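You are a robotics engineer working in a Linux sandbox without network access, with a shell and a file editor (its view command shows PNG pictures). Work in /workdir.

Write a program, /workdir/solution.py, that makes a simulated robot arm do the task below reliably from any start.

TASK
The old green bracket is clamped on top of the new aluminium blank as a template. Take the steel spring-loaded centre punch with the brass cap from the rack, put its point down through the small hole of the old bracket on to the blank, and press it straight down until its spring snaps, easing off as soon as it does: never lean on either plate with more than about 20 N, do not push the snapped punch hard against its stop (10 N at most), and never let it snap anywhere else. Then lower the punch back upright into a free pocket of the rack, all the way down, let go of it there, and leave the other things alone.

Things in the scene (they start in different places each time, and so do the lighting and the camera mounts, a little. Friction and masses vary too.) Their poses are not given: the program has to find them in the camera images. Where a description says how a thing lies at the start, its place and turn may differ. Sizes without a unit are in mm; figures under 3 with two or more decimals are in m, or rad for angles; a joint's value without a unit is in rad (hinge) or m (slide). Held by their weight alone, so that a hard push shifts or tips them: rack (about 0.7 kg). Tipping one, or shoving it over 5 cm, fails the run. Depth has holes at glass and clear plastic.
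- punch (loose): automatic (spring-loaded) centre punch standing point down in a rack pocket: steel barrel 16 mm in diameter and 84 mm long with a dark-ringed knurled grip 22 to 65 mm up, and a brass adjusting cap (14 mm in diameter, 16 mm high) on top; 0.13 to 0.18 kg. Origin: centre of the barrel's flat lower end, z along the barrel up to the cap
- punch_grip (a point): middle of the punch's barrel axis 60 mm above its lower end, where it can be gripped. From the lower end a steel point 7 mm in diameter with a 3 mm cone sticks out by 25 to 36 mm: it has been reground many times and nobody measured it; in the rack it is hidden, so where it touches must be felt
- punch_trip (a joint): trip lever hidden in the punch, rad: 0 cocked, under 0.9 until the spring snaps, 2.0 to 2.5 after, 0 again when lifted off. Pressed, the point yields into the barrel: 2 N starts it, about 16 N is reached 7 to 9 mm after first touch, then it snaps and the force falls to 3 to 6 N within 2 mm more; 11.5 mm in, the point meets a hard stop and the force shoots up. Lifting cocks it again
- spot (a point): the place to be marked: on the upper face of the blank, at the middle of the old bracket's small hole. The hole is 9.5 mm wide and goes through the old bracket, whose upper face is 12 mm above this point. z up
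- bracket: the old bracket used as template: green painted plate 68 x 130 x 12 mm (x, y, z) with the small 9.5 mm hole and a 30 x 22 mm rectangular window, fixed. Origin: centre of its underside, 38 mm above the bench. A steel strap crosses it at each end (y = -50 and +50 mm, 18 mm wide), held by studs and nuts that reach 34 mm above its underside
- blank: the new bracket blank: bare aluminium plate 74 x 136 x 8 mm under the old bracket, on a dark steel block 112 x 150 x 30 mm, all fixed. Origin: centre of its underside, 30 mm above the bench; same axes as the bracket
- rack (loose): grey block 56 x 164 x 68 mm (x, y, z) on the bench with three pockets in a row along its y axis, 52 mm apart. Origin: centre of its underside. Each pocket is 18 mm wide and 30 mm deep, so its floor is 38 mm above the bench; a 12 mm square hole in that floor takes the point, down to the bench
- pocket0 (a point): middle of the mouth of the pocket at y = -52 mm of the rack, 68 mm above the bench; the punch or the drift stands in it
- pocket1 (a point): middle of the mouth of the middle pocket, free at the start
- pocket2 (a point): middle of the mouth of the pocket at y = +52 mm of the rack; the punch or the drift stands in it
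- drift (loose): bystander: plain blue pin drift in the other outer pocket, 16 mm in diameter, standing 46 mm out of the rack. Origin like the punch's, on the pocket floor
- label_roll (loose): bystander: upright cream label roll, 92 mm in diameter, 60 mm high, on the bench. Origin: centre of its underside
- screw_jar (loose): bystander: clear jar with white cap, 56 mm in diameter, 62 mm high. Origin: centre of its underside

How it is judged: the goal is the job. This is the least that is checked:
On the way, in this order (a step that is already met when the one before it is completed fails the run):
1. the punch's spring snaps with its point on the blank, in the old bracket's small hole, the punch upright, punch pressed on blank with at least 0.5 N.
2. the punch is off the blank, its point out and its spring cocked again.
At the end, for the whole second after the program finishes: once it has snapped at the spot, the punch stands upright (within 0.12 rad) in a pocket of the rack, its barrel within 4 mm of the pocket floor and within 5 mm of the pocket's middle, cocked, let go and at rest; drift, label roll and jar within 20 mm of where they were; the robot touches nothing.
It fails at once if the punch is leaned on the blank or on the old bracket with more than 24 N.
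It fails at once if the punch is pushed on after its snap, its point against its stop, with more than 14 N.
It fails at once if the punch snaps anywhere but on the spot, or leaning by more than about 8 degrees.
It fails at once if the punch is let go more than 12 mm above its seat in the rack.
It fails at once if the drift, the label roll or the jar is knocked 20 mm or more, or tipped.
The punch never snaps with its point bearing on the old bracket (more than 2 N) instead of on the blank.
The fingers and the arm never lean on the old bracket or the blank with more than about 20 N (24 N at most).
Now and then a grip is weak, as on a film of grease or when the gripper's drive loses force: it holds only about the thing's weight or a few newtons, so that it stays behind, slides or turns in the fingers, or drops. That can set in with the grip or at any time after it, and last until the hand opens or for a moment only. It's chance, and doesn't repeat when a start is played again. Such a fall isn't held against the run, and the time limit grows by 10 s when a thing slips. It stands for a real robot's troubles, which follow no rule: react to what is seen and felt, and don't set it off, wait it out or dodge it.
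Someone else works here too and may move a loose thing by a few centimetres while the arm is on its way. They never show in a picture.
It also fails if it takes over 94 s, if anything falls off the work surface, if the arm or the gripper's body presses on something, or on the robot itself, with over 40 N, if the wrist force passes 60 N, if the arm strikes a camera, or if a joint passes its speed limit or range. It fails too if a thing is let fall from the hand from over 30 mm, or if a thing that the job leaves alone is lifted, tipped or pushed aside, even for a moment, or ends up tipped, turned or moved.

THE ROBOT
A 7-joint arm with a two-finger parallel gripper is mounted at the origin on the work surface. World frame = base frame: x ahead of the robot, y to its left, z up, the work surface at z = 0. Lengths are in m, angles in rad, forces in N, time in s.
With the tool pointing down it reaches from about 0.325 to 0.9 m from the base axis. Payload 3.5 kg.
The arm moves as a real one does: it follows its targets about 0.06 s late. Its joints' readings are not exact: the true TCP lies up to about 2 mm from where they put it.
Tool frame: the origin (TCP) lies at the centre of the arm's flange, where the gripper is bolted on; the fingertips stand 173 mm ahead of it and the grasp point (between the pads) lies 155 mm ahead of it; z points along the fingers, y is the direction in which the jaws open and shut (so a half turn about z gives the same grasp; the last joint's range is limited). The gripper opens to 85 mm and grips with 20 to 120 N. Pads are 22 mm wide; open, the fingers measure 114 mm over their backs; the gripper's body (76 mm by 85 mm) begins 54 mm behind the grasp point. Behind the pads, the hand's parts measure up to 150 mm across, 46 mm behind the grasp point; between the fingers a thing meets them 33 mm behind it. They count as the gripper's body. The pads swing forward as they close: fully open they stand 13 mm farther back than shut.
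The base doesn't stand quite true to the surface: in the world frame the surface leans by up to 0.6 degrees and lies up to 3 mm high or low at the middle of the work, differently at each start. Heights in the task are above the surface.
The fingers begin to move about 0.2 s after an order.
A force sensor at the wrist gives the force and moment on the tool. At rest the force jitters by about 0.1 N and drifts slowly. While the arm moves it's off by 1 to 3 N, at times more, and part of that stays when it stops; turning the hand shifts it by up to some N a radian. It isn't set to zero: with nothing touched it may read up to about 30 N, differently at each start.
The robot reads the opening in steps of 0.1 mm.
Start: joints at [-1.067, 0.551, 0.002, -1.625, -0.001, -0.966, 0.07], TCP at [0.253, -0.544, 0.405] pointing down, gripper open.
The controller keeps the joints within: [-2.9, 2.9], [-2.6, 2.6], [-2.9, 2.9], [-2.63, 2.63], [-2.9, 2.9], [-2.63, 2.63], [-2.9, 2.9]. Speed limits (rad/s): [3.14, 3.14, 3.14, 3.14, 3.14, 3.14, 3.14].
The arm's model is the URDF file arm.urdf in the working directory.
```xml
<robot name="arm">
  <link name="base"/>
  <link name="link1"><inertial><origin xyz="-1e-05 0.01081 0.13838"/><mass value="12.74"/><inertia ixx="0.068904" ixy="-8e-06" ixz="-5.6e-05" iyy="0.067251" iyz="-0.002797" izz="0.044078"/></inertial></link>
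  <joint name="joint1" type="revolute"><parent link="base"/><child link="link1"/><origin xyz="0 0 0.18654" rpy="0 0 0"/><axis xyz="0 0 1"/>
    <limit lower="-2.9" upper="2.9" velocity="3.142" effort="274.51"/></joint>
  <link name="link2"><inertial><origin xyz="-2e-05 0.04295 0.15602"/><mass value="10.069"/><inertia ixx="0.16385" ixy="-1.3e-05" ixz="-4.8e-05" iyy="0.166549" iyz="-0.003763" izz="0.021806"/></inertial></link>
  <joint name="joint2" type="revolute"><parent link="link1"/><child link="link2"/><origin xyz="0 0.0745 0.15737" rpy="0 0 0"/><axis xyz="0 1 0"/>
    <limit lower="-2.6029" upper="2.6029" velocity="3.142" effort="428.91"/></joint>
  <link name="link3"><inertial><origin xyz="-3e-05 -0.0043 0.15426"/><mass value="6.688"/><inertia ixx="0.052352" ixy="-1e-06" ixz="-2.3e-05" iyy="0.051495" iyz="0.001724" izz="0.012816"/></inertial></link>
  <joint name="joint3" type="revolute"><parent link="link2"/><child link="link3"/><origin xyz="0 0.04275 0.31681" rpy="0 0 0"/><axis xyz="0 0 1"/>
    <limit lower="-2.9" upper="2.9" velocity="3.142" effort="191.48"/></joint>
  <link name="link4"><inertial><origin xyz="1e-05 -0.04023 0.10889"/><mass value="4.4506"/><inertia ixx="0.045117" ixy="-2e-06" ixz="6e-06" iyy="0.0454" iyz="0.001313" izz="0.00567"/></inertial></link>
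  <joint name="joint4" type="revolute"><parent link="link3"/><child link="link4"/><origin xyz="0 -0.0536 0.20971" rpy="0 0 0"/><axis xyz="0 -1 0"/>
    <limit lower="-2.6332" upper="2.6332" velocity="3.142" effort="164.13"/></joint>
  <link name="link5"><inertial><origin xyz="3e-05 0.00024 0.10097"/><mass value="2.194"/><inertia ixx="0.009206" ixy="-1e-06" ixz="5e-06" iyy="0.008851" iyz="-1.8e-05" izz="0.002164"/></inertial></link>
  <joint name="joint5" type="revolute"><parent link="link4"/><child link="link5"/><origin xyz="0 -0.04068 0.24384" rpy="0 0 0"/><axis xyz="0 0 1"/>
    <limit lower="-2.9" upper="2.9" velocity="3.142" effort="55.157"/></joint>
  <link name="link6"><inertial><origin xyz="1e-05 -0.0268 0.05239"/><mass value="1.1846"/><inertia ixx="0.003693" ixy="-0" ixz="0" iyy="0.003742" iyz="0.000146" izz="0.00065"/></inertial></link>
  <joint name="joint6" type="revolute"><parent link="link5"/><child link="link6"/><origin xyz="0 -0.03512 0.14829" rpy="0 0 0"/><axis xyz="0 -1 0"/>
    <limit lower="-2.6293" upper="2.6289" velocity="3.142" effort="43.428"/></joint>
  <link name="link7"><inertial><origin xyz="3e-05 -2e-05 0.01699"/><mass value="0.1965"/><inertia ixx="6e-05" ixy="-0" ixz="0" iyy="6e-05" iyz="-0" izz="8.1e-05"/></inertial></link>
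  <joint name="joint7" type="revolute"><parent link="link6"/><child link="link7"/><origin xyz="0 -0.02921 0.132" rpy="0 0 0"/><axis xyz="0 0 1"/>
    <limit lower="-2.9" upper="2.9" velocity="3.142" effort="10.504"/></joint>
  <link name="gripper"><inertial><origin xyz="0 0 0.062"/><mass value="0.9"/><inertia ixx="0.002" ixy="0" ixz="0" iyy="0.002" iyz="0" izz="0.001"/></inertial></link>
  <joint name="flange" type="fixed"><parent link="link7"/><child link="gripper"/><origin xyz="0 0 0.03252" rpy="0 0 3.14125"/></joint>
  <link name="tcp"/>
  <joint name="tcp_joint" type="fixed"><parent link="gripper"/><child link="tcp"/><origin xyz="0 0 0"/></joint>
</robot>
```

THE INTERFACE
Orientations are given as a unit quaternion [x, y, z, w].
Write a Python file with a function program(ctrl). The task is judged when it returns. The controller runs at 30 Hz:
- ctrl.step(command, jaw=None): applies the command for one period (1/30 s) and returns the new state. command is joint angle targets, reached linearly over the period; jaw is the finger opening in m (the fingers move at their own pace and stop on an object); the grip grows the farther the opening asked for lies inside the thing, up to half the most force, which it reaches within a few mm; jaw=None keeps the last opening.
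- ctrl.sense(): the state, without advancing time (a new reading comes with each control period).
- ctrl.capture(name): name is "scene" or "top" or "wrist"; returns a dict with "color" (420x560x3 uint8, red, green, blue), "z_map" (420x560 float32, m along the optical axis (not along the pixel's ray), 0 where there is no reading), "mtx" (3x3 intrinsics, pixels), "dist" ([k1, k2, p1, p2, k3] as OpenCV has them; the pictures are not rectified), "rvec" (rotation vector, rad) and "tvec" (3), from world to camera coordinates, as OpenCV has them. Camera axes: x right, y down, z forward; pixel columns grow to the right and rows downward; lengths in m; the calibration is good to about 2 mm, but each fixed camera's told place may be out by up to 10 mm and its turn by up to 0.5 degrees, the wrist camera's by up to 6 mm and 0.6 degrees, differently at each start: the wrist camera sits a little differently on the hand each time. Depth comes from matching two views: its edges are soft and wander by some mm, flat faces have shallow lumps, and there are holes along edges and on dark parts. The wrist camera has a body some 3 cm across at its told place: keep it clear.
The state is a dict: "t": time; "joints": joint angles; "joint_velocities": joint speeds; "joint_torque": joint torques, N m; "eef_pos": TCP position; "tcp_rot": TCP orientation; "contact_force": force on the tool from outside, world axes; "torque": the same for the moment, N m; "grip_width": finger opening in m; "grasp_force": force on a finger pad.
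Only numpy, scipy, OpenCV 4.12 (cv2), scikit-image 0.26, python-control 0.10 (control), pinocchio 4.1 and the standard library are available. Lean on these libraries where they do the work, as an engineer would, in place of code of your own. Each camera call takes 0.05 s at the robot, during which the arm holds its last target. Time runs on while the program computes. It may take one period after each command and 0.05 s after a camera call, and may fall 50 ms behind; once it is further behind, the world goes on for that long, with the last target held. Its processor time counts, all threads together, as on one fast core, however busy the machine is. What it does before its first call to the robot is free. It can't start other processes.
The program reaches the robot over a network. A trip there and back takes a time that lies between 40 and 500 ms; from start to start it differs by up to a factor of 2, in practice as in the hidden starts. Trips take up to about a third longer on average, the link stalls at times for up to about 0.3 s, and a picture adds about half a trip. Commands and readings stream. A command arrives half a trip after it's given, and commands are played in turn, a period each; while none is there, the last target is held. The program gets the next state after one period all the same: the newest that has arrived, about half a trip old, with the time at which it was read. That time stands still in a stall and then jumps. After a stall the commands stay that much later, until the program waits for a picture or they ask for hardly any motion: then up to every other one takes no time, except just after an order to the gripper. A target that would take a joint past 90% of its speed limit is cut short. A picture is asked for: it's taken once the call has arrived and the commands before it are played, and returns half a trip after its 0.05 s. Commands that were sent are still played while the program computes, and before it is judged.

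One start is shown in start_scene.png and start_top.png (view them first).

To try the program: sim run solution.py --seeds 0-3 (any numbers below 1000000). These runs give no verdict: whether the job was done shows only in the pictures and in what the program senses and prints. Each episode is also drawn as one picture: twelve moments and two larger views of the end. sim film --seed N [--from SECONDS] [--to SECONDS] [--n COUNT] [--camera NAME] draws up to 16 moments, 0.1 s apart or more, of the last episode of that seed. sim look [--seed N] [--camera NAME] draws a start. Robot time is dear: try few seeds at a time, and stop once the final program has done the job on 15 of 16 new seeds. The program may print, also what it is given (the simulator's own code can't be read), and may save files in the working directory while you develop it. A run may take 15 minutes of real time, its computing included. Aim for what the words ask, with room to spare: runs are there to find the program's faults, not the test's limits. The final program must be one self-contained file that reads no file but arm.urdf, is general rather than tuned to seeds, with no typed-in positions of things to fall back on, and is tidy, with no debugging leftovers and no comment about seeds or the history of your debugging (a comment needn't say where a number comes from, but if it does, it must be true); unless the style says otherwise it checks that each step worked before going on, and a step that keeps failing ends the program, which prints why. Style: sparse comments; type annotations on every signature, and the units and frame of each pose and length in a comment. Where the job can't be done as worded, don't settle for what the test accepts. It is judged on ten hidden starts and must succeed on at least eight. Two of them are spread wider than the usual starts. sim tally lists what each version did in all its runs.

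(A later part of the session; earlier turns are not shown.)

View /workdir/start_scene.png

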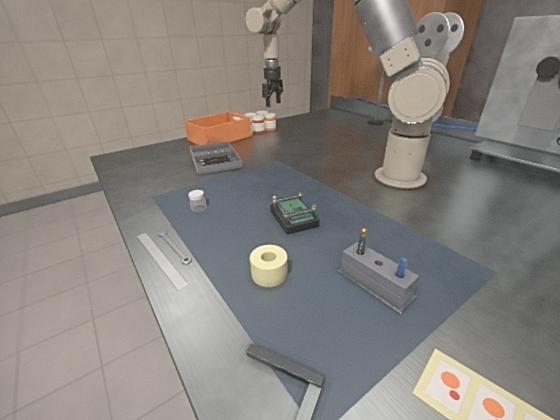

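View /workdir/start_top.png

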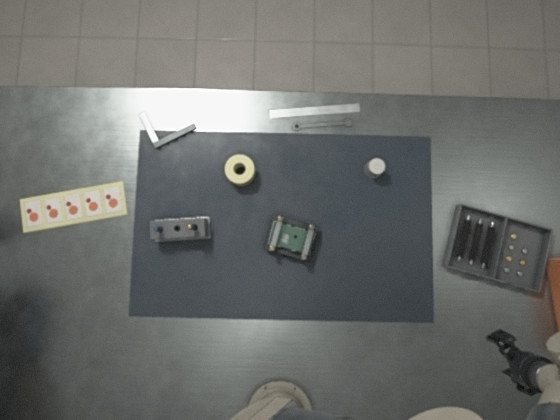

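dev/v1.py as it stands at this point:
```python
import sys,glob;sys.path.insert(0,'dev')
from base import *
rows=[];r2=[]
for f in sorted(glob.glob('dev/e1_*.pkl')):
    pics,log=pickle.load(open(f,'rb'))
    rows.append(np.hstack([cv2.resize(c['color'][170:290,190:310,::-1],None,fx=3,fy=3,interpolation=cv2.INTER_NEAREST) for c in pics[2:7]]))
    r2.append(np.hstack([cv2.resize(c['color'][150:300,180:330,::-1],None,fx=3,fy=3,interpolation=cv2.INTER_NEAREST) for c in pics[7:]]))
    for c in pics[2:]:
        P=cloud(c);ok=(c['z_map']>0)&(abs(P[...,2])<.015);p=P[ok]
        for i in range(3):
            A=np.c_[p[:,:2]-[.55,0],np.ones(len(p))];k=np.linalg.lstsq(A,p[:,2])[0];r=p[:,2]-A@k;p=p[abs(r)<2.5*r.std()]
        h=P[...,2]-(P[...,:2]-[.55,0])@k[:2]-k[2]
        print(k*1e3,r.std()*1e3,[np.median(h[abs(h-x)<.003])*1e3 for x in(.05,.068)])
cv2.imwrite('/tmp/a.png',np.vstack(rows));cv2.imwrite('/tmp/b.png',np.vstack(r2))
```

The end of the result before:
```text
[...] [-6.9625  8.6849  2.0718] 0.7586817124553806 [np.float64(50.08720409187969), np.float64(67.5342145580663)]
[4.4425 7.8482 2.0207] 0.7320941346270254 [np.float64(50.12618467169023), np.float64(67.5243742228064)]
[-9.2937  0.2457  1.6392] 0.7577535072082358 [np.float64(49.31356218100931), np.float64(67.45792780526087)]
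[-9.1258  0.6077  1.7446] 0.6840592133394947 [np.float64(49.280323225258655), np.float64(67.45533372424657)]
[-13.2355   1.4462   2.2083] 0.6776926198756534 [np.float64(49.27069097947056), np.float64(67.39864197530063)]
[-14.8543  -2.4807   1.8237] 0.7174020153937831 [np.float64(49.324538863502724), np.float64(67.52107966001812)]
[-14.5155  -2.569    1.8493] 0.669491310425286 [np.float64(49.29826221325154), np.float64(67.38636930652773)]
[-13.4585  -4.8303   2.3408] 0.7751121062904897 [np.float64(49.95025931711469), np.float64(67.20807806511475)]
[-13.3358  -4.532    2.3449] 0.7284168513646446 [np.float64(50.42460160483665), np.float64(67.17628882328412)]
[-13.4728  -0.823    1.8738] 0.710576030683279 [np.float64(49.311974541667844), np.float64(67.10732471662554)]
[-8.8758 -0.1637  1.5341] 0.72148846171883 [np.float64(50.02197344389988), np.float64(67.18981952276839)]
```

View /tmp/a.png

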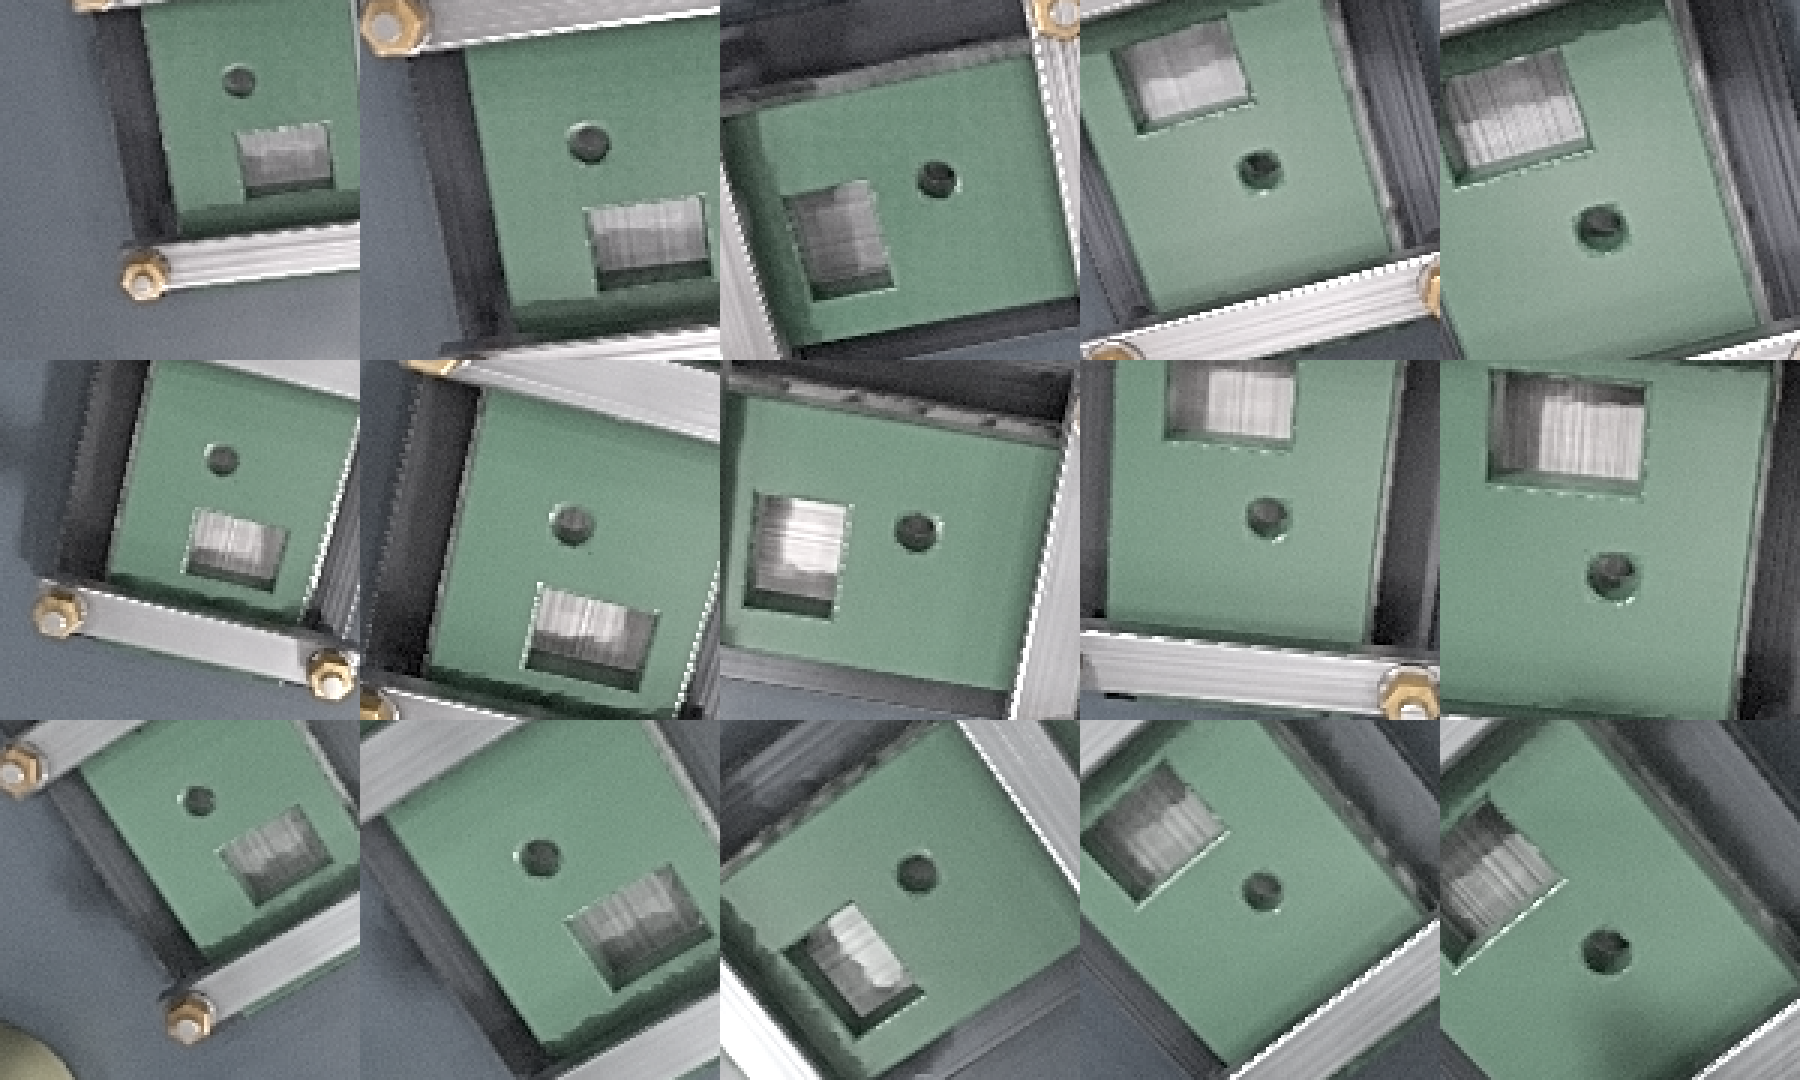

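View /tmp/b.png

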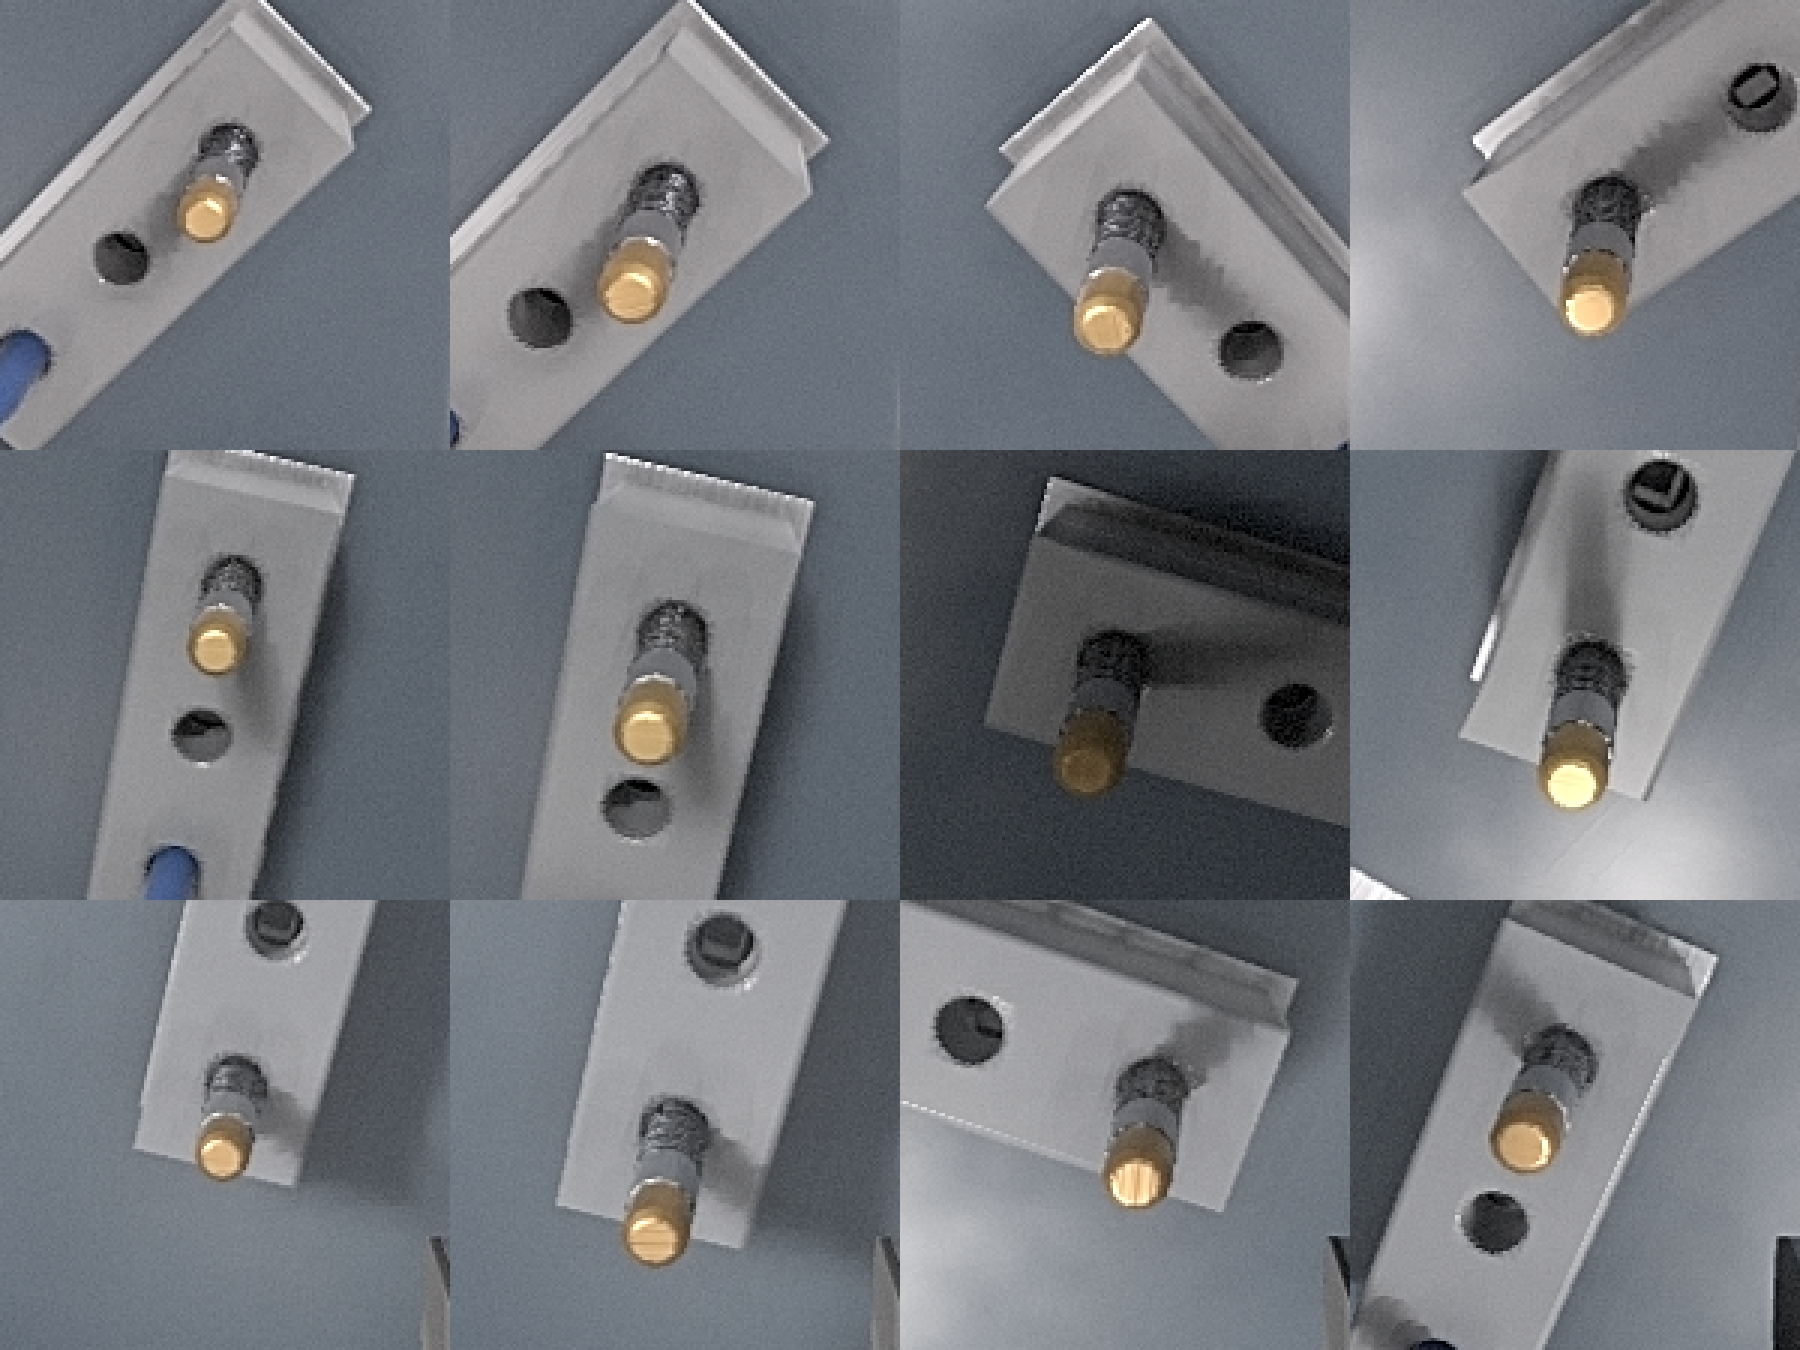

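```bash
cd /workdir; cat > dev/p1.py <<'E'
"""Centre-punch the blank through the old bracket's small hole, then rack the punch.

Lengths are in m, angles in rad, forces in N and times in s. Points and poses are in the
world frame unless a comment names another; a "height" is measured from the bench.
"""
from __future__ import annotations

from dataclasses import dataclass
from typing import Any, Callable

import cv2
import numpy as np
import pinocchio as pin
from scipy import ndimage, optimize
from scipy.spatial.transform import Rotation

Array = np.ndarray
DT = 1 / 30
UP = np.array([0.0, 0.0, 1.0])

# Heights above the bench, m
PLATE_TOP = 0.050
RACK_TOP = 0.068
POCKET_FLOOR = 0.038
# Sizes of the things, m
HOLE_RADIUS = 0.00475
HOLE_DEPTH = 0.012
RACK_HALF = np.array([0.082, 0.028])
POCKET_RADIUS = 0.009
POCKET_PITCH = 0.052
BARREL_RADIUS = 0.008
BARREL_LENGTH = 0.084
PUNCH_LENGTH = 0.100
POINT_MIN, POINT_MAX = 0.025, 0.036
GRASP_Z = 0.155  # m, grasp point along the tool's z
GRIP_AT = 0.072  # m up the barrel; leaves the cap clear of the palm
TRAVEL_Z = 0.42  # m, TCP; a held punch clears everything


class Failure(Exception):
    """A step that cannot be made to work."""


def unit(v: Array) -> Array:
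    return v / np.linalg.norm(v)


def wrap(angle: float) -> float:
    return (angle + np.pi) % (2 * np.pi) - np.pi


def bearing(v: Array) -> float:
    return float(np.arctan2(v[1], v[0]))


def down(yaw: float, pitch: float = 0.0) -> Array:
    """Tool pointing down with its x axis at yaw, then pitched about its own y axis."""
    return Rotation.from_euler("ZXY", [yaw, np.pi, pitch]).as_matrix()


class Arm:
    def __init__(self, ctrl: Any) -> None:
        self.model = pin.buildModelFromUrdf("arm.urdf")
        self.data = self.model.createData()
        self.frame = self.model.getFrameId("tcp")
        self.ctrl = ctrl
        self.state = ctrl.sense()
        self.q = np.array(self.state["joints"])
        self.pose = self.fk(self.q)  # commanded TCP pose, world, m

    @property
    def pos(self) -> Array:
        return self.pose.translation.copy()

    @property
    def rot(self) -> Array:
        return self.pose.rotation.copy()

    def fk(self, q: Array) -> pin.SE3:
        pin.framesForwardKinematics(self.model, self.data, q)
        return self.data.oMf[self.frame].copy()

    def ik(self, pos: Array, rot: Array, seed: Array) -> Array:
        """Joints for a TCP pose (world, m); joint 3 keeps the seed's value."""
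        q = seed.copy()
        for _ in range(80):
            now = self.fk(q)
            error = np.r_[pos - now.translation, pin.log3(rot @ now.rotation.T)]
            if np.abs(error).max() < 1e-6:
                if np.all(np.abs(q) < self.model.upperPositionLimit - 0.02):
                    return q
                break
            jac = pin.computeFrameJacobian(self.model, self.data, q, self.frame, pin.LOCAL_WORLD_ALIGNED).copy()
            jac[:, 2] = 0
            dq = jac.T @ np.linalg.solve(jac @ jac.T + 1e-5 * np.eye(6), error)
            q += dq * min(1.0, 0.3 / np.abs(dq).max())
        raise Failure(f"the arm cannot reach {np.round(pos, 3)}")

    def posture(self, pos: Array, rot: Array) -> Array:
        """Elbow-up joints for a TCP pose (world, m), wherever the arm is now."""
        turn = bearing(pos)
        yaw = bearing(rot[:, 1]) + np.pi / 2
        return self.ik(pos, rot, np.array([turn, 0.55, self.q[2], -1.6, 0.0, -1.0, wrap(turn - yaw)]))

    def step(self, q: Array, jaw: float | None = None) -> None:
        self.q, self.pose = q, self.fk(q)
        self.state = self.ctrl.step(q, jaw)

    def hold(self, seconds: float, jaw: float | None = None) -> None:
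        for _ in range(max(1, round(seconds / DT))):
            self.step(self.q, jaw)

    def move(self, pos: Array, rot: Array | None = None, speed: float = 0.3) -> None:
        """Straight TCP move to pos (world, m) at a mean speed of at most `speed` m/s."""
        q0, p0 = self.q, self.pos
        q1 = self.ik(pos, self.rot, q0) if rot is None else self.posture(pos, rot)
        distance = np.linalg.norm(pos - p0)
        turn = np.abs(q1 - q0).max()
        seconds = max(0.25, distance / speed, 2.1 * distance ** (1 / 3), turn / 1.25, 0.9 * np.sqrt(turn))
        for u in np.linspace(0, 1, round(seconds / DT) + 1)[1:]:
            s = u**3 * (10 - 15 * u + 6 * u * u)
            blend = q0 + s * (q1 - q0)
            self.step(self.ik(p0 + s * (pos - p0), self.fk(blend).rotation, blend))

    def move_z(self, z: float, speed: float = 0.3) -> None:
        self.move(np.r_[self.pos[:2], z], speed=speed)

    def settle(self, tolerance: float = 0.0004, timeout: float = 1.0) -> None:
        """Wait until the TCP reads within `tolerance` m of its target."""
        calm = 0
        for _ in range(round(timeout / DT)):
            self.step(self.q)
            calm = calm + 1 if np.linalg.norm(self.state["eef_pos"] - self.pos) < tolerance else 0
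            if calm == 3:
                return

    def mean_force(self, count: int = 6) -> Array:
        samples = []
        for _ in range(count):
            self.step(self.q)
            samples.append(self.state["contact_force"])
        return np.mean(samples, axis=0)

    def set_jaws(self, opening: float) -> float:
        """Order an opening (m) and return the one at which the fingers stop."""
        self.hold(0.4, opening)
        moved, width, since = False, self.state["grip_width"], self.state["t"]
        for _ in range(60):
            self.step(self.q)
            if abs(self.state["grip_width"] - width) > 0.0003:
                moved, width, since = True, self.state["grip_width"], self.state["t"]
            if abs(width - opening) < 0.001 or self.state["t"] - since > (0.2 if moved else 0.7):
                break
        return self.state["grip_width"]


class View:
    """One picture with its point cloud; `pose` takes camera to world coordinates (m)."""

    rays: dict[bytes, Array] = {}

    def __init__(self, shot: dict[str, Any], correction: pin.SE3) -> None:
        self.color = shot["color"].astype(np.float32)
        self.mtx, self.dist = np.array(shot["mtx"], float), np.array(shot["dist"], float)
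        told = pin.SE3(cv2.Rodrigues(np.array(shot["rvec"], float))[0], np.array(shot["tvec"], float))
        self.pose = told.inverse() * correction
        depth, key = shot["z_map"], self.mtx.tobytes()
        if key not in self.rays:
            pixels = np.indices(depth.shape, np.float32)[::-1].reshape(2, -1).T.copy()
            flat = cv2.undistortPoints(pixels[:, None], self.mtx, self.dist).reshape(*depth.shape, 2)
            self.rays[key] = np.dstack([flat, np.ones_like(depth)])
        self.local = self.rays[key] * np.where(depth > 0, depth, np.nan)[..., None]  # camera frame, m

    def cloud(self) -> Array:
        return self.local @ self.pose.rotation.T + self.pose.translation

    def sample(self, image: Array, points: Array) -> Array:
        """Values of `image` where a grid of points (world, m) is seen; NaN outside the picture."""
        local = (points - self.pose.translation) @ self.pose.rotation
        flat = local[..., :2] / local[..., 2:]
        r2 = (flat**2).sum(-1, keepdims=True)
        flat = flat * (1 + r2 * (self.dist[0] + r2 * (self.dist[1] + r2 * self.dist[4])))
        pixels = (flat * np.diag(self.mtx)[:2] + self.mtx[:2, 2]).astype(np.float32)
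        return cv2.remap(image.astype(np.float32), pixels, None, cv2.INTER_LINEAR, borderValue=np.nan)

    def greenness(self) -> Array:
        return self.color @ np.float32([-0.5, 1.0, -0.5])

    def green(self) -> Array:
        r, g, b = cv2.split(cv2.blur(self.color, (3, 3)))
        return (g > 1.12 * r + 2) & (g > 1.04 * b + 2)

    def brass(self) -> Array:
        r, g, b = cv2.split(cv2.blur(self.color, (3, 3)))
        return (r > 1.35 * b + 6) & (g > 1.12 * b + 3) & (r >= g)


def level_grid(centre: Array, half: float, pitch: float) -> Array:
    """Square level grid of points (world, m) around centre."""
    ticks = np.arange(-round(half / pitch), round(half / pitch) + 1) * pitch
    x, y = np.meshgrid(ticks, ticks)
    return centre + np.dstack([x, y, np.zeros_like(x)])


def heights(points: Array, bench: Array) -> Array:
    """Heights (m) of points over the plane z = bench . (x, y, 1)."""
    return points[..., 2] - points[..., :2] @ bench[:2] - bench[2]


def at_height(point: Array, height: float, bench: Array) -> Array:
    return np.r_[point[:2], point[:2] @ bench[:2] + bench[2] + height]


def in_reach(points: Array) -> Array:
    radius = np.hypot(points[..., 0], points[..., 1])
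    return (radius > 0.22) & (radius < 0.95) & (points[..., 0] > 0.1)


def fit_bench(cloud: Array) -> Array:
    points = cloud[::4, ::4]
    points = points[in_reach(points) & (np.abs(points[..., 2]) < 0.028)]
    if len(points) < 200:
        raise Failure("the bench is not in view")
    bench = np.array([0.0, 0.0, np.median(points[:, 2])])
    for _ in range(6):
        error = np.abs(heights(points, bench))
        near = points[error <= 2.5 * np.median(error)]
        bench = np.linalg.lstsq(np.c_[near[:, :2], np.ones(len(near))], near[:, 2], rcond=None)[0]
    return bench


def blobs(mask: Array, least: int) -> list[Array]:
    """Connected parts of a mask with at least `least` pixels, the largest first."""
    _, labels, stats, _ = cv2.connectedComponentsWithStats(mask.astype(np.uint8))
    areas = stats[1:, cv2.CC_STAT_AREA]
    return [labels == i + 1 for i in np.argsort(-areas) if areas[i] >= least]


def find_disc(view: View, image: Array, guess: Array, radius: float, reach: float) -> tuple[Array, float]:
    """Centre (world, m) of a level dark disc within `reach` m of guess, and a score up to 1."""
    for pitch, span in ((radius / 10, reach), (radius / 50, radius / 5)):
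        grid = level_grid(guess, span + 1.4 * radius, pitch)
        patch = view.sample(image, grid)
        if np.isnan(patch).all():
            return guess, 0.0
        sigma = radius / 12 / pitch
        gx, gy = (ndimage.gaussian_filter(patch, sigma, order=order) for order in ((0, 1), (1, 0)))
        scale = np.hypot(gx, gy) + 0.02 * abs(np.nanpercentile(patch, 90)) / sigma + 1e-6
        x, y, _ = np.moveaxis(level_grid(np.zeros(3), 1.3 * radius, pitch), -1, 0)
        ring = np.exp(-0.5 * ((np.hypot(x, y) - radius) / (radius / 14)) ** 2)
        ring /= ring.sum() * radius
        score, sharp = (
            sum(cv2.filter2D(np.nan_to_num(g / s), -1, ring * c) for g, c in ((gx, x), (gy, y)))
            for s in (scale, np.sqrt(scale))
        )
        allowed = np.linalg.norm(grid - guess, axis=-1) <= span
        best = np.unravel_index(np.argmax(np.where(allowed, sharp * np.maximum(score, 0), -1)), score.shape)
        guess = grid[best]
    return guess, float(score[best])


def find_plate(view: View) -> Array | None:
    """Middle of the old bracket's green upper face (world, m)."""
    cloud = view.cloud()
    level = np.abs(heights(cloud, fit_bench(cloud)) - PLATE_TOP) < 0.009
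    parts = blobs(view.green() & level & in_reach(cloud), 40)
    return np.median(cloud[parts[0]], axis=0) if parts else None


def find_hole(view: View) -> Array | None:
    """Middle of the small hole's mouth (world, m)."""
    plate = find_plate(view)
    if plate is None:
        return None
    hole, score = find_disc(view, view.greenness(), plate, HOLE_RADIUS, 0.05)
    return hole if score > 0.5 else None


@dataclass
class Rack:
    centre: Array  # middle of the top face, world, m
    along: Array  # unit vector along the row of pockets, world

    def pocket(self, index: int) -> Array:
        return self.centre + index * POCKET_PITCH * self.along


def find_rack(view: View) -> Rack | None:
    """Fit the rack's top face; parts of it may be hidden."""
    cloud = view.cloud()
    height = heights(cloud, fit_bench(cloud))
    face = (np.abs(height - RACK_TOP) < 0.005) & in_reach(cloud)
    best, best_score = None, 0.5
    for part in blobs(ndimage.binary_opening(ndimage.binary_closing(face), iterations=2), 200)[:3]:
        points = cloud[part & face]
        corners = cv2.boxPoints(cv2.minAreaRect((1000 * points[:, :2]).astype(np.float32))) / 1000
        short, long = sorted(np.diff(corners[:3], axis=0), key=np.linalg.norm)
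        if not (0.1 < np.linalg.norm(long) < 0.22 and 0.04 < np.linalg.norm(short) < 0.085):
            continue
        middle = np.r_[corners.mean(0), np.median(points[:, 2])]
        grid = level_grid(middle, 0.12, 0.0015)
        # +1 on the face, -1 where the camera sees past its level, 0 where it is hidden
        votes = np.nan_to_num(view.sample(1.0 * (np.abs(height - RACK_TOP) < 0.012) - (height < RACK_TOP - 0.012), grid))

        def cost(x: Array) -> float:
            """x: shift in mm and turn in 0.01 rad."""
            angle = bearing(long) + x[2] / 100
            axes = np.array([[np.cos(angle), -np.sin(angle)], [np.sin(angle), np.cos(angle)]])
            inside = RACK_HALF - np.abs((grid[..., :2] - middle[:2] - x[:2] / 1000) @ axes)
            cover = np.clip(0.5 + inside / 0.006, 0, 1)
            return -float((votes * cover[..., 0] * cover[..., 1]).sum())

        fit = optimize.minimize(cost, np.zeros(3), method="BFGS", options={"eps": 0.02, "maxiter": 10, "gtol": 1.0})
        score = -fit.fun * 0.0015**2 / (4 * RACK_HALF.prod())
        if score > best_score:
            angle = bearing(long) + fit.x[2] / 100
            best = Rack(middle + np.r_[fit.x[:2] / 1000, 0], np.array([np.cos(angle), np.sin(angle), 0.0]))
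            best_score = score
    return best


def find_cap(view: View, rack: Rack) -> Array | None:
    """Middle of the top of the brass cap (world, m) of a punch that stands in the rack."""
    cloud = view.cloud()
    offset = cloud - rack.centre
    over = (offset[..., 2] > 0.045) & (offset[..., 2] < 0.085) & (np.hypot(offset[..., 0], offset[..., 1]) < 0.075)
    parts = blobs(view.brass() & over, 60)
    if not parts:
        return None
    points = cloud[parts[0]]
    top = np.percentile(points[:, 2], 80)
    return np.r_[points[points[:, 2] > top - 0.002, :2].mean(0), top]


def calibrate(views: list[View], holes: list[Array]) -> tuple[pin.SE3, Array, float]:
    """Camera correction (camera frame, m) that makes all views agree on the hole and the bench.

    Also returns the hole (world, m) and the largest disagreement left about it (m).
    """
    seen = [view.pose.actInv(hole) for view, hole in zip(views, holes)]
    normals = [view.pose.rotation.T @ unit(np.r_[-fit_bench(view.cloud())[:2], 1]) for view in views]

    def correction(x: Array) -> pin.SE3:
        return pin.SE3(pin.exp3(x[:3]), x[3:6])

    def misses(x: Array) -> Array:
        return np.array([(view.pose * correction(x)).act(p) - x[6:9] for view, p in zip(views, seen)])

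    def residuals(x: Array) -> Array:
        tilts = [((view.pose * correction(x)).rotation @ n)[:2] - x[9:] for view, n in zip(views, normals)]
        return np.r_[misses(x).ravel() / 0.0002, np.ravel(tilts) / 0.0015, x[:3] / 0.006, x[3:6] / 0.004]

    x = optimize.least_squares(residuals, np.r_[np.zeros(6), holes[0], 0, 0], x_scale=0.001).x
    return correction(x), x[6:9], float(np.linalg.norm(misses(x), axis=1).max())
E
cat > dev/t1.py <<'E'
import sys,glob,pickle,time;sys.path.insert(0,'dev')
from p1 import *
np.set_printoptions(precision=2,suppress=True,linewidth=200)
I=pin.SE3.Identity()
for f in sorted(glob.glob('dev/e1_*.pkl')):
    pics,log=pickle.load(open(f,'rb'))
    for c in pics[:2]:
        v=View(c,I);r=find_rack(v);print(c['n'],find_plate(v)*1e3,r and (r.centre*1e3,bearing(r.along)))
    vs=[View(c,I) for c in pics[2:7]];t=time.process_time();hs=[find_hole(v) for v in vs];print(time.process_time()-t)
    print([find_disc(v,v.greenness(),h,HOLE_RADIUS,.005)[1] for v,h in zip(vs,hs)])
    C,h,e=calibrate(vs,hs);print(C.translation*1e3,pin.log3(C.rotation)*1e3,h*1e3,e*1e3)
    for c in pics[7:]:
        t=time.process_time();v=View(c,C);r=find_rack(v);t=time.process_time()-t
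        p,s=find_disc(v,v.color.mean(-1),r.centre,POCKET_RADIUS,.005)
        cap=find_cap(v,r)
        print(round(t,2),r.centre*1e3,round(bearing(r.along)%np.pi,4),p*1e3,round(s,2),cap*1e3,round(bearing(cap-p)%np.pi,4),np.linalg.norm((cap-p)[:2]))
E
OMP_NUM_THREADS=1 python dev/t1.py
```

```text
top [ 406.49 -285.27   50.96] (array([441.13, 157.62,  73.56]), 1.1250191455908083)
scene [ 392.27 -280.75   40.38] (array([437.32, 166.03,  63.23]), 1.1113740581819707)
0.41965614399999995
[0.7812219858169556, 0.8089005947113037, 0.796109676361084, 0.7156753540039062, 0.7329517006874084]
[-1.48 -2.57 -0.7 ] [-0.81 -4.29 -0.76] [ 401.87 -287.18   45.68] 0.3278370362311956
0.06 [433.64 155.16  66.69] 1.1228 [433.82 154.26  66.69] 0.85 [455.63 201.95 137.12] 1.1419 0.052435299580508486
0.07 [433.95 155.67  66.79] 1.1251 [433.59 154.59  66.79] 0.83 [455.86 202.06 137.04] 1.1321 0.05243476181005913
0.08 [433.77 155.61  66.84] 1.115 [432.87 154.89  66.84] 0.85 [456.4  201.79 137.12] 1.1059 0.05247493684261812
0.06 [434.09 155.41  66.71] 1.1174 [433.55 156.13  66.71] 0.79 [456.05 200.84 137.14] 1.1045 0.05005815625618637
top [ 570.18 -173.43   55.61] (array([590.83, 292.55,  76.41]), -1.3480689105166714)
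scene [ 560.52 -177.32   54.69] (array([594.54, 295.46,  78.57]), -1.3372056932036696)
0.37593817299999976
[0.7742444276809692, 0.8022449016571045, 0.7937406301498413, 0.7851787805557251, 0.7887376546859741]
[-3.9  -1.45 -0.38] [1.46 7.93 2.79] [ 569.04 -175.05   51.65] 0.3938147223582674
0.07 [586.38 293.89  71.78] 1.8069 [586.74 293.35  71.78] 0.81 [574.68 344.45 142.58] 1.8025 0.052503971084266056
0.07 [586.26 294.4   72.01] 1.8062 [586.62 293.32  72.01] 0.8 [574.38 344.46 142.62] 1.8057 0.05258267329118965
0.07 [587.06 294.24  71.96] 1.8067 [585.44 293.7   71.96] 0.86 [574.86 344.3  142.65] 1.777 0.05169304943047098
0.07 [586.18 294.66  71.95] 1.8025 [585.64 295.02  71.95] 0.84 [575.75 342.1  141.93] 1.7777 0.04810939185124781
top [636.45 -98.86  37.31] (array([607.78, 205.84,  58.67]), 1.485791750792351)
scene [ 651.29 -108.69   43.02] (array([625.96, 199.85,  61.63]), 1.4639151092394425)
0.36943826700000004
[0.7484145760536194, 0.7693537473678589, 0.778356671333313, 0.7601452469825745, 0.7712602615356445]
[ 2.55 -0.52 -0.16] [2.11 2.43 0.17] [ 642.69 -109.16   49.91] 0.21296760634628745
0.05 [612.64 194.16  67.72] 1.4853 [611.74 194.52  67.72] 0.78 [609.05 143.62 138.12] 1.518 0.050970847871833945
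0.05 [612.7  193.92  67.75] 1.4829 [612.88 193.92  67.75] 0.76 [608.9  143.8  138.05] 1.4917 0.050281101624673426
0.07 [613.42 194.52  67.69] 1.4875 [612.16 194.88  67.69] 0.87 [610.16 143.   138.23] 1.5321 0.05191224703311665
0.06 [612.77 194.04  67.8 ] 1.4888 [612.41 195.3   67.8 ] 0.86 [609.48 142.55 138.26] 1.5153 0.05283216287701629
```

```bash
cd /workdir; cat > dev/wrap.py <<'E'

_program=program
def program(ctrl):
    import pickle,traceback
    np.set_printoptions(precision=2,suppress=True,linewidth=200)
    class P:
        log=[];pics=[]
        def sense(s): return ctrl.sense()
        def step(s,q,jaw=None):
            r=ctrl.step(q,jaw);s.log.append((np.array(q),jaw,r));return r
        def capture(s,n):
            c=ctrl.capture(n);s.pics.append(dict(c,n=n,s=ctrl.sense()));return c
    p=P()
    try:_program(p)
    except Exception: print(traceback.format_exc())
    finally:
        name='dev/r_%05d.pkl'%(int(abs(p.pics[0]['tvec'][0])*1e7)%100000);print(name)
        pickle.dump((p.pics,p.log),open(name,'wb'))
E
cat > dev/p2.py <<'E'

def program(ctrl):
    arm=Arm(ctrl);I=pin.SE3.Identity()
    def say(*a): print(round(arm.state['t'],2),*a)
    top=View(ctrl.capture('top'),I);plate=find_plate(top);rack=find_rack(top)
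    az=bearing(plate)
    arm.move(plate+.26*UP,down(az-1.5),speed=.45);arm.settle()
    vs=[View(ctrl.capture('wrist'),I)];hs=[find_hole(vs[0])]
    mount=arm.fk(ctrl.sense()['joints']).inverse()*vs[0].pose
    for y,p,d in((-1.5,0,.19),(0,.45,.22),(1.5,0,.19)):
        R=down(az+y,p);arm.move(hs[0]+d*UP-R@mount.translation,R);arm.settle()
        vs.append(View(ctrl.capture('wrist'),I));hs.append(find_hole(vs[-1]))
    C,hole,e=calibrate(vs,hs);say(C.translation*1e3,pin.log3(C.rotation)*1e3,hole*1e3,e*1e3)
    az=bearing(rack.centre);y=az+(bearing(rack.along)-az)%np.pi-np.pi/2;R=down(y)
    arm.move_z(.36)
    arm.move(rack.centre+.27*UP-R@mount.translation,R,speed=.45);arm.settle()
    v=View(ctrl.capture('wrist'),C);rack=find_rack(v);cap=find_cap(v,rack);say(rack,cap*1e3,find_disc(v,v.color.mean(-1),rack.centre,POCKET_RADIUS,.005)[0]*1e3,rack.centre*1e3)
    i=int(np.sign((cap-rack.centre)@rack.along));pk=rack.pocket(i);say('pocket',pk*1e3)
    arm.move(cap+.195*UP);arm.settle()
    v=View(ctrl.capture('wrist'),C);rack=find_rack(v);cap=find_cap(v,rack);i=int(np.sign((cap-rack.centre)@rack.along));pk=rack.pocket(i);say(pk*1e3,cap*1e3)
    g=pk+UP*(-.03+GRIP_AT+GRASP_Z)
    arm.hold(DT,.05);arm.move(g);arm.settle();ctrl.capture('wrist');f0=arm.mean_force()
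    say('grip',arm.set_jaws(0.005),arm.state['grasp_force'],arm.mean_force()-f0);ctrl.capture('wrist')
    arm.move_z(.41);arm.settle();say('lift',arm.mean_force()-f0);ctrl.capture('wrist')
    arm.move(np.r_[hole[:2],.40],down(y),speed=.35)
    arm.move_z(hole[2]+.227+.042);arm.settle(.0002);ctrl.capture('wrist');f0=arm.mean_force()
    def go(d,v,stop):
        p=arm.pos;n=int(np.linalg.norm(d)/v/DT)
        for k in range(1,n+1):
            arm.step(arm.ik(p+d*k/n,arm.rot,arm.q))
            if stop(arm.state['contact_force']-f0):return True
    say('desc');go(-UP*.034,.008,lambda f:f[2]>3.5);say('touch',(arm.state['eef_pos']-hole)*1e3-[0,0,227]);arm.hold(.4)
    arm.move_z(arm.pos[2]+.005);arm.settle();c=arm.pos;ctrl.capture('wrist')
    for d in (R[:,0],-R[:,0],R[:,1],-R[:,1]):
        f0=arm.mean_force();r=go(d*.003,.002,lambda f:-f@d>1.5);say('wall',r,(arm.state['eef_pos']-c)@d*1e3);arm.move(c);arm.settle()
    f0=arm.mean_force();pk_=[0]
    def st(f):
        pk_[0]=max(pk_[0],f[2]);return f[2]>19 or (pk_[0]>11 and f[2]<pk_[0]-3)
    say('press');go(-UP*.014,.003,st);say('snap',pk_)
    arm.move_z(.40);arm.settle();ctrl.capture('wrist')
    arm.move(np.r_[(pk-R@mount.translation)[:2],.40],R,speed=.35);arm.settle()
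    v=View(ctrl.capture('wrist'),C);rack=find_rack(v);say(rack.pocket(1)*1e3,rack.pocket(-1)*1e3)
    p2,s=find_disc(v,v.color.mean(-1),pk,POCKET_RADIUS,.005);say(p2*1e3,s)
    arm.move(g+.075*UP);arm.settle(.0002);ctrl.capture('wrist');f0=arm.mean_force()
    say('ins');r=go(-UP*.04,.02,lambda f:f[2]>4) or go(-UP*.038,.008,lambda f:f[2]>4);say(r,(arm.state['eef_pos']-g)*1e3);arm.hold(.3);say(arm.mean_force()-f0)
    if arm.pos[2]<g[2]+.003: arm.set_jaws(.05)
    arm.move_z(.36);arm.settle();ctrl.capture('wrist')
E
cat dev/p1.py dev/p2.py dev/wrap.py > dev/e2.py; sim run dev/e2.py --seeds 0-2
```

```text
seed 0: ran (5.35 s, 0.24 s of it while the program computed)
  peaks (forces smoothed over 0.04 s; joint_speed as a share of its limit): {'wrist_N': 2.01, 'joint_speed': 0.55}
  printed:
    Traceback (most recent call last):
      File "/workdir/dev/e2.py", line 415, in program
        try:_program(p)
            ~~~~~~~~^^^
      File "/workdir/dev/e2.py", line 365, in program
        R=down(az+y,p);arm.move(hs[0]+d*UP-R@mount.translation,R);arm.settle()
                       ~~~~~~~~^^^^^^^^^^^^^^^^^^^^^^^^^^^^^^^^^^
      File "/workdir/dev/e2.py", line 116, in move
        q1 = self.ik(pos, self.rot, q0) if rot is None else self.posture(pos, rot)
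                                                            ~~~~~~~~~~~~^^^^^^^^^^
      File "/workdir/dev/e2.py", line 103, in posture
        return self.ik(pos, rot, np.array([turn, 0.55, self.q[2], -1.6, 0.0, -1.0, wrap(turn - yaw)]))
               ~~~~~~~^^^^^^^^^^^^^^^^^^^^^^^^^^^^^^^^^^^^^^^^^^^^^^^^^^^^^^^^^^^^^^^^^^^^^^^^^^^^^^^^
      File "/workdir/dev/e2.py", line 97, in ik
        raise Failure(f"the arm cannot reach {np.round(pos, 3)}")
    program.Failure: the arm cannot reach [ 0.5  -0.13  0.27]
    
    dev/r_68158.pkl
seed 1: ran (5.18 s, 0.28 s of it while the program computed)
  peaks (forces smoothed over 0.04 s; joint_speed as a share of its limit): {'wrist_N': 4.52, 'joint_speed': 0.53}
  printed:
    Traceback (most recent call last):
      File "/workdir/dev/e2.py", line 415, in program
        try:_program(p)
            ~~~~~~~~^^^
      File "/workdir/dev/e2.py", line 365, in program
        R=down(az+y,p);arm.move(hs[0]+d*UP-R@mount.translation,R);arm.settle()
                       ~~~~~~~~^^^^^^^^^^^^^^^^^^^^^^^^^^^^^^^^^^
      File "/workdir/dev/e2.py", line 116, in move
        q1 = self.ik(pos, self.rot, q0) if rot is None else self.posture(pos, rot)
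                                                            ~~~~~~~~~~~~^^^^^^^^^^
      File "/workdir/dev/e2.py", line 103, in posture
        return self.ik(pos, rot, np.array([turn, 0.55, self.q[2], -1.6, 0.0, -1.0, wrap(turn - yaw)]))
               ~~~~~~~^^^^^^^^^^^^^^^^^^^^^^^^^^^^^^^^^^^^^^^^^^^^^^^^^^^^^^^^^^^^^^^^^^^^^^^^^^^^^^^^
      File "/workdir/dev/e2.py", line 97, in ik
        raise Failure(f"the arm cannot reach {np.round(pos, 3)}")
    program.Failure: the arm cannot reach [ 0.57 -0.08  0.27]
    
    dev/r_69624.pkl
seed 2: ran (54.53 s, 0.28 s of it while the program computed)
  peaks (forces smoothed over 0.04 s; joint_speed as a share of its limit): {'wrist_N': 19.73, 'joint_speed': 0.9}
  printed:
    7.8 [-1.41 -3.07 -0.83] [-1.33 -3.01 -6.73] [ 401.7  -287.22   45.7 ] 0.3749927449629934
    11.46 Rack(centre=array([0.43, 0.15, 0.07]), along=array([0.42, 0.91, 0.  ])) [455.28 200.29 137.09] [433.13 155.06  66.71] [433.49 154.7   66.71]
    11.46 pocket [455.48 201.82  66.71]
    12.75 [456.89 201.66  66.75] [456.55 201.01 137.18]
    15.64 grip 0.014352 58.634090423583984 [0.06 0.15 3.37]
    17.84 lift [-0.11 -0.24 -1.61]
    21.93 desc
    24.52 touch [ 0.08 -0.08 22.39]
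    27.39 wall None 2.648829869579238
    28.82 wall True 1.11132742616637
    30.88 wall True 2.0644755817952882
    32.58 wall True 1.1771868178418536
    33.42 press
    38.08 snap [np.float64(16.748521024740924)]
    42.47 [454.93 201.85  66.82] [411.09 107.54  66.82]
    42.47 [455.09 202.38  66.75] 0.8820540904998779
    44.33 ins
    50.52 True [0.05 0.04 2.88]
    51.02 [-4.66  0.37 20.83]
    dev/r_94658.pkl
seed 0 drawn, picture: /workdir/pics/film_7_0.png
seed 1 drawn, picture: /workdir/pics/film_7_1.png
seed 2 drawn, picture: /workdir/pics/film_7_2.png
3 run
```

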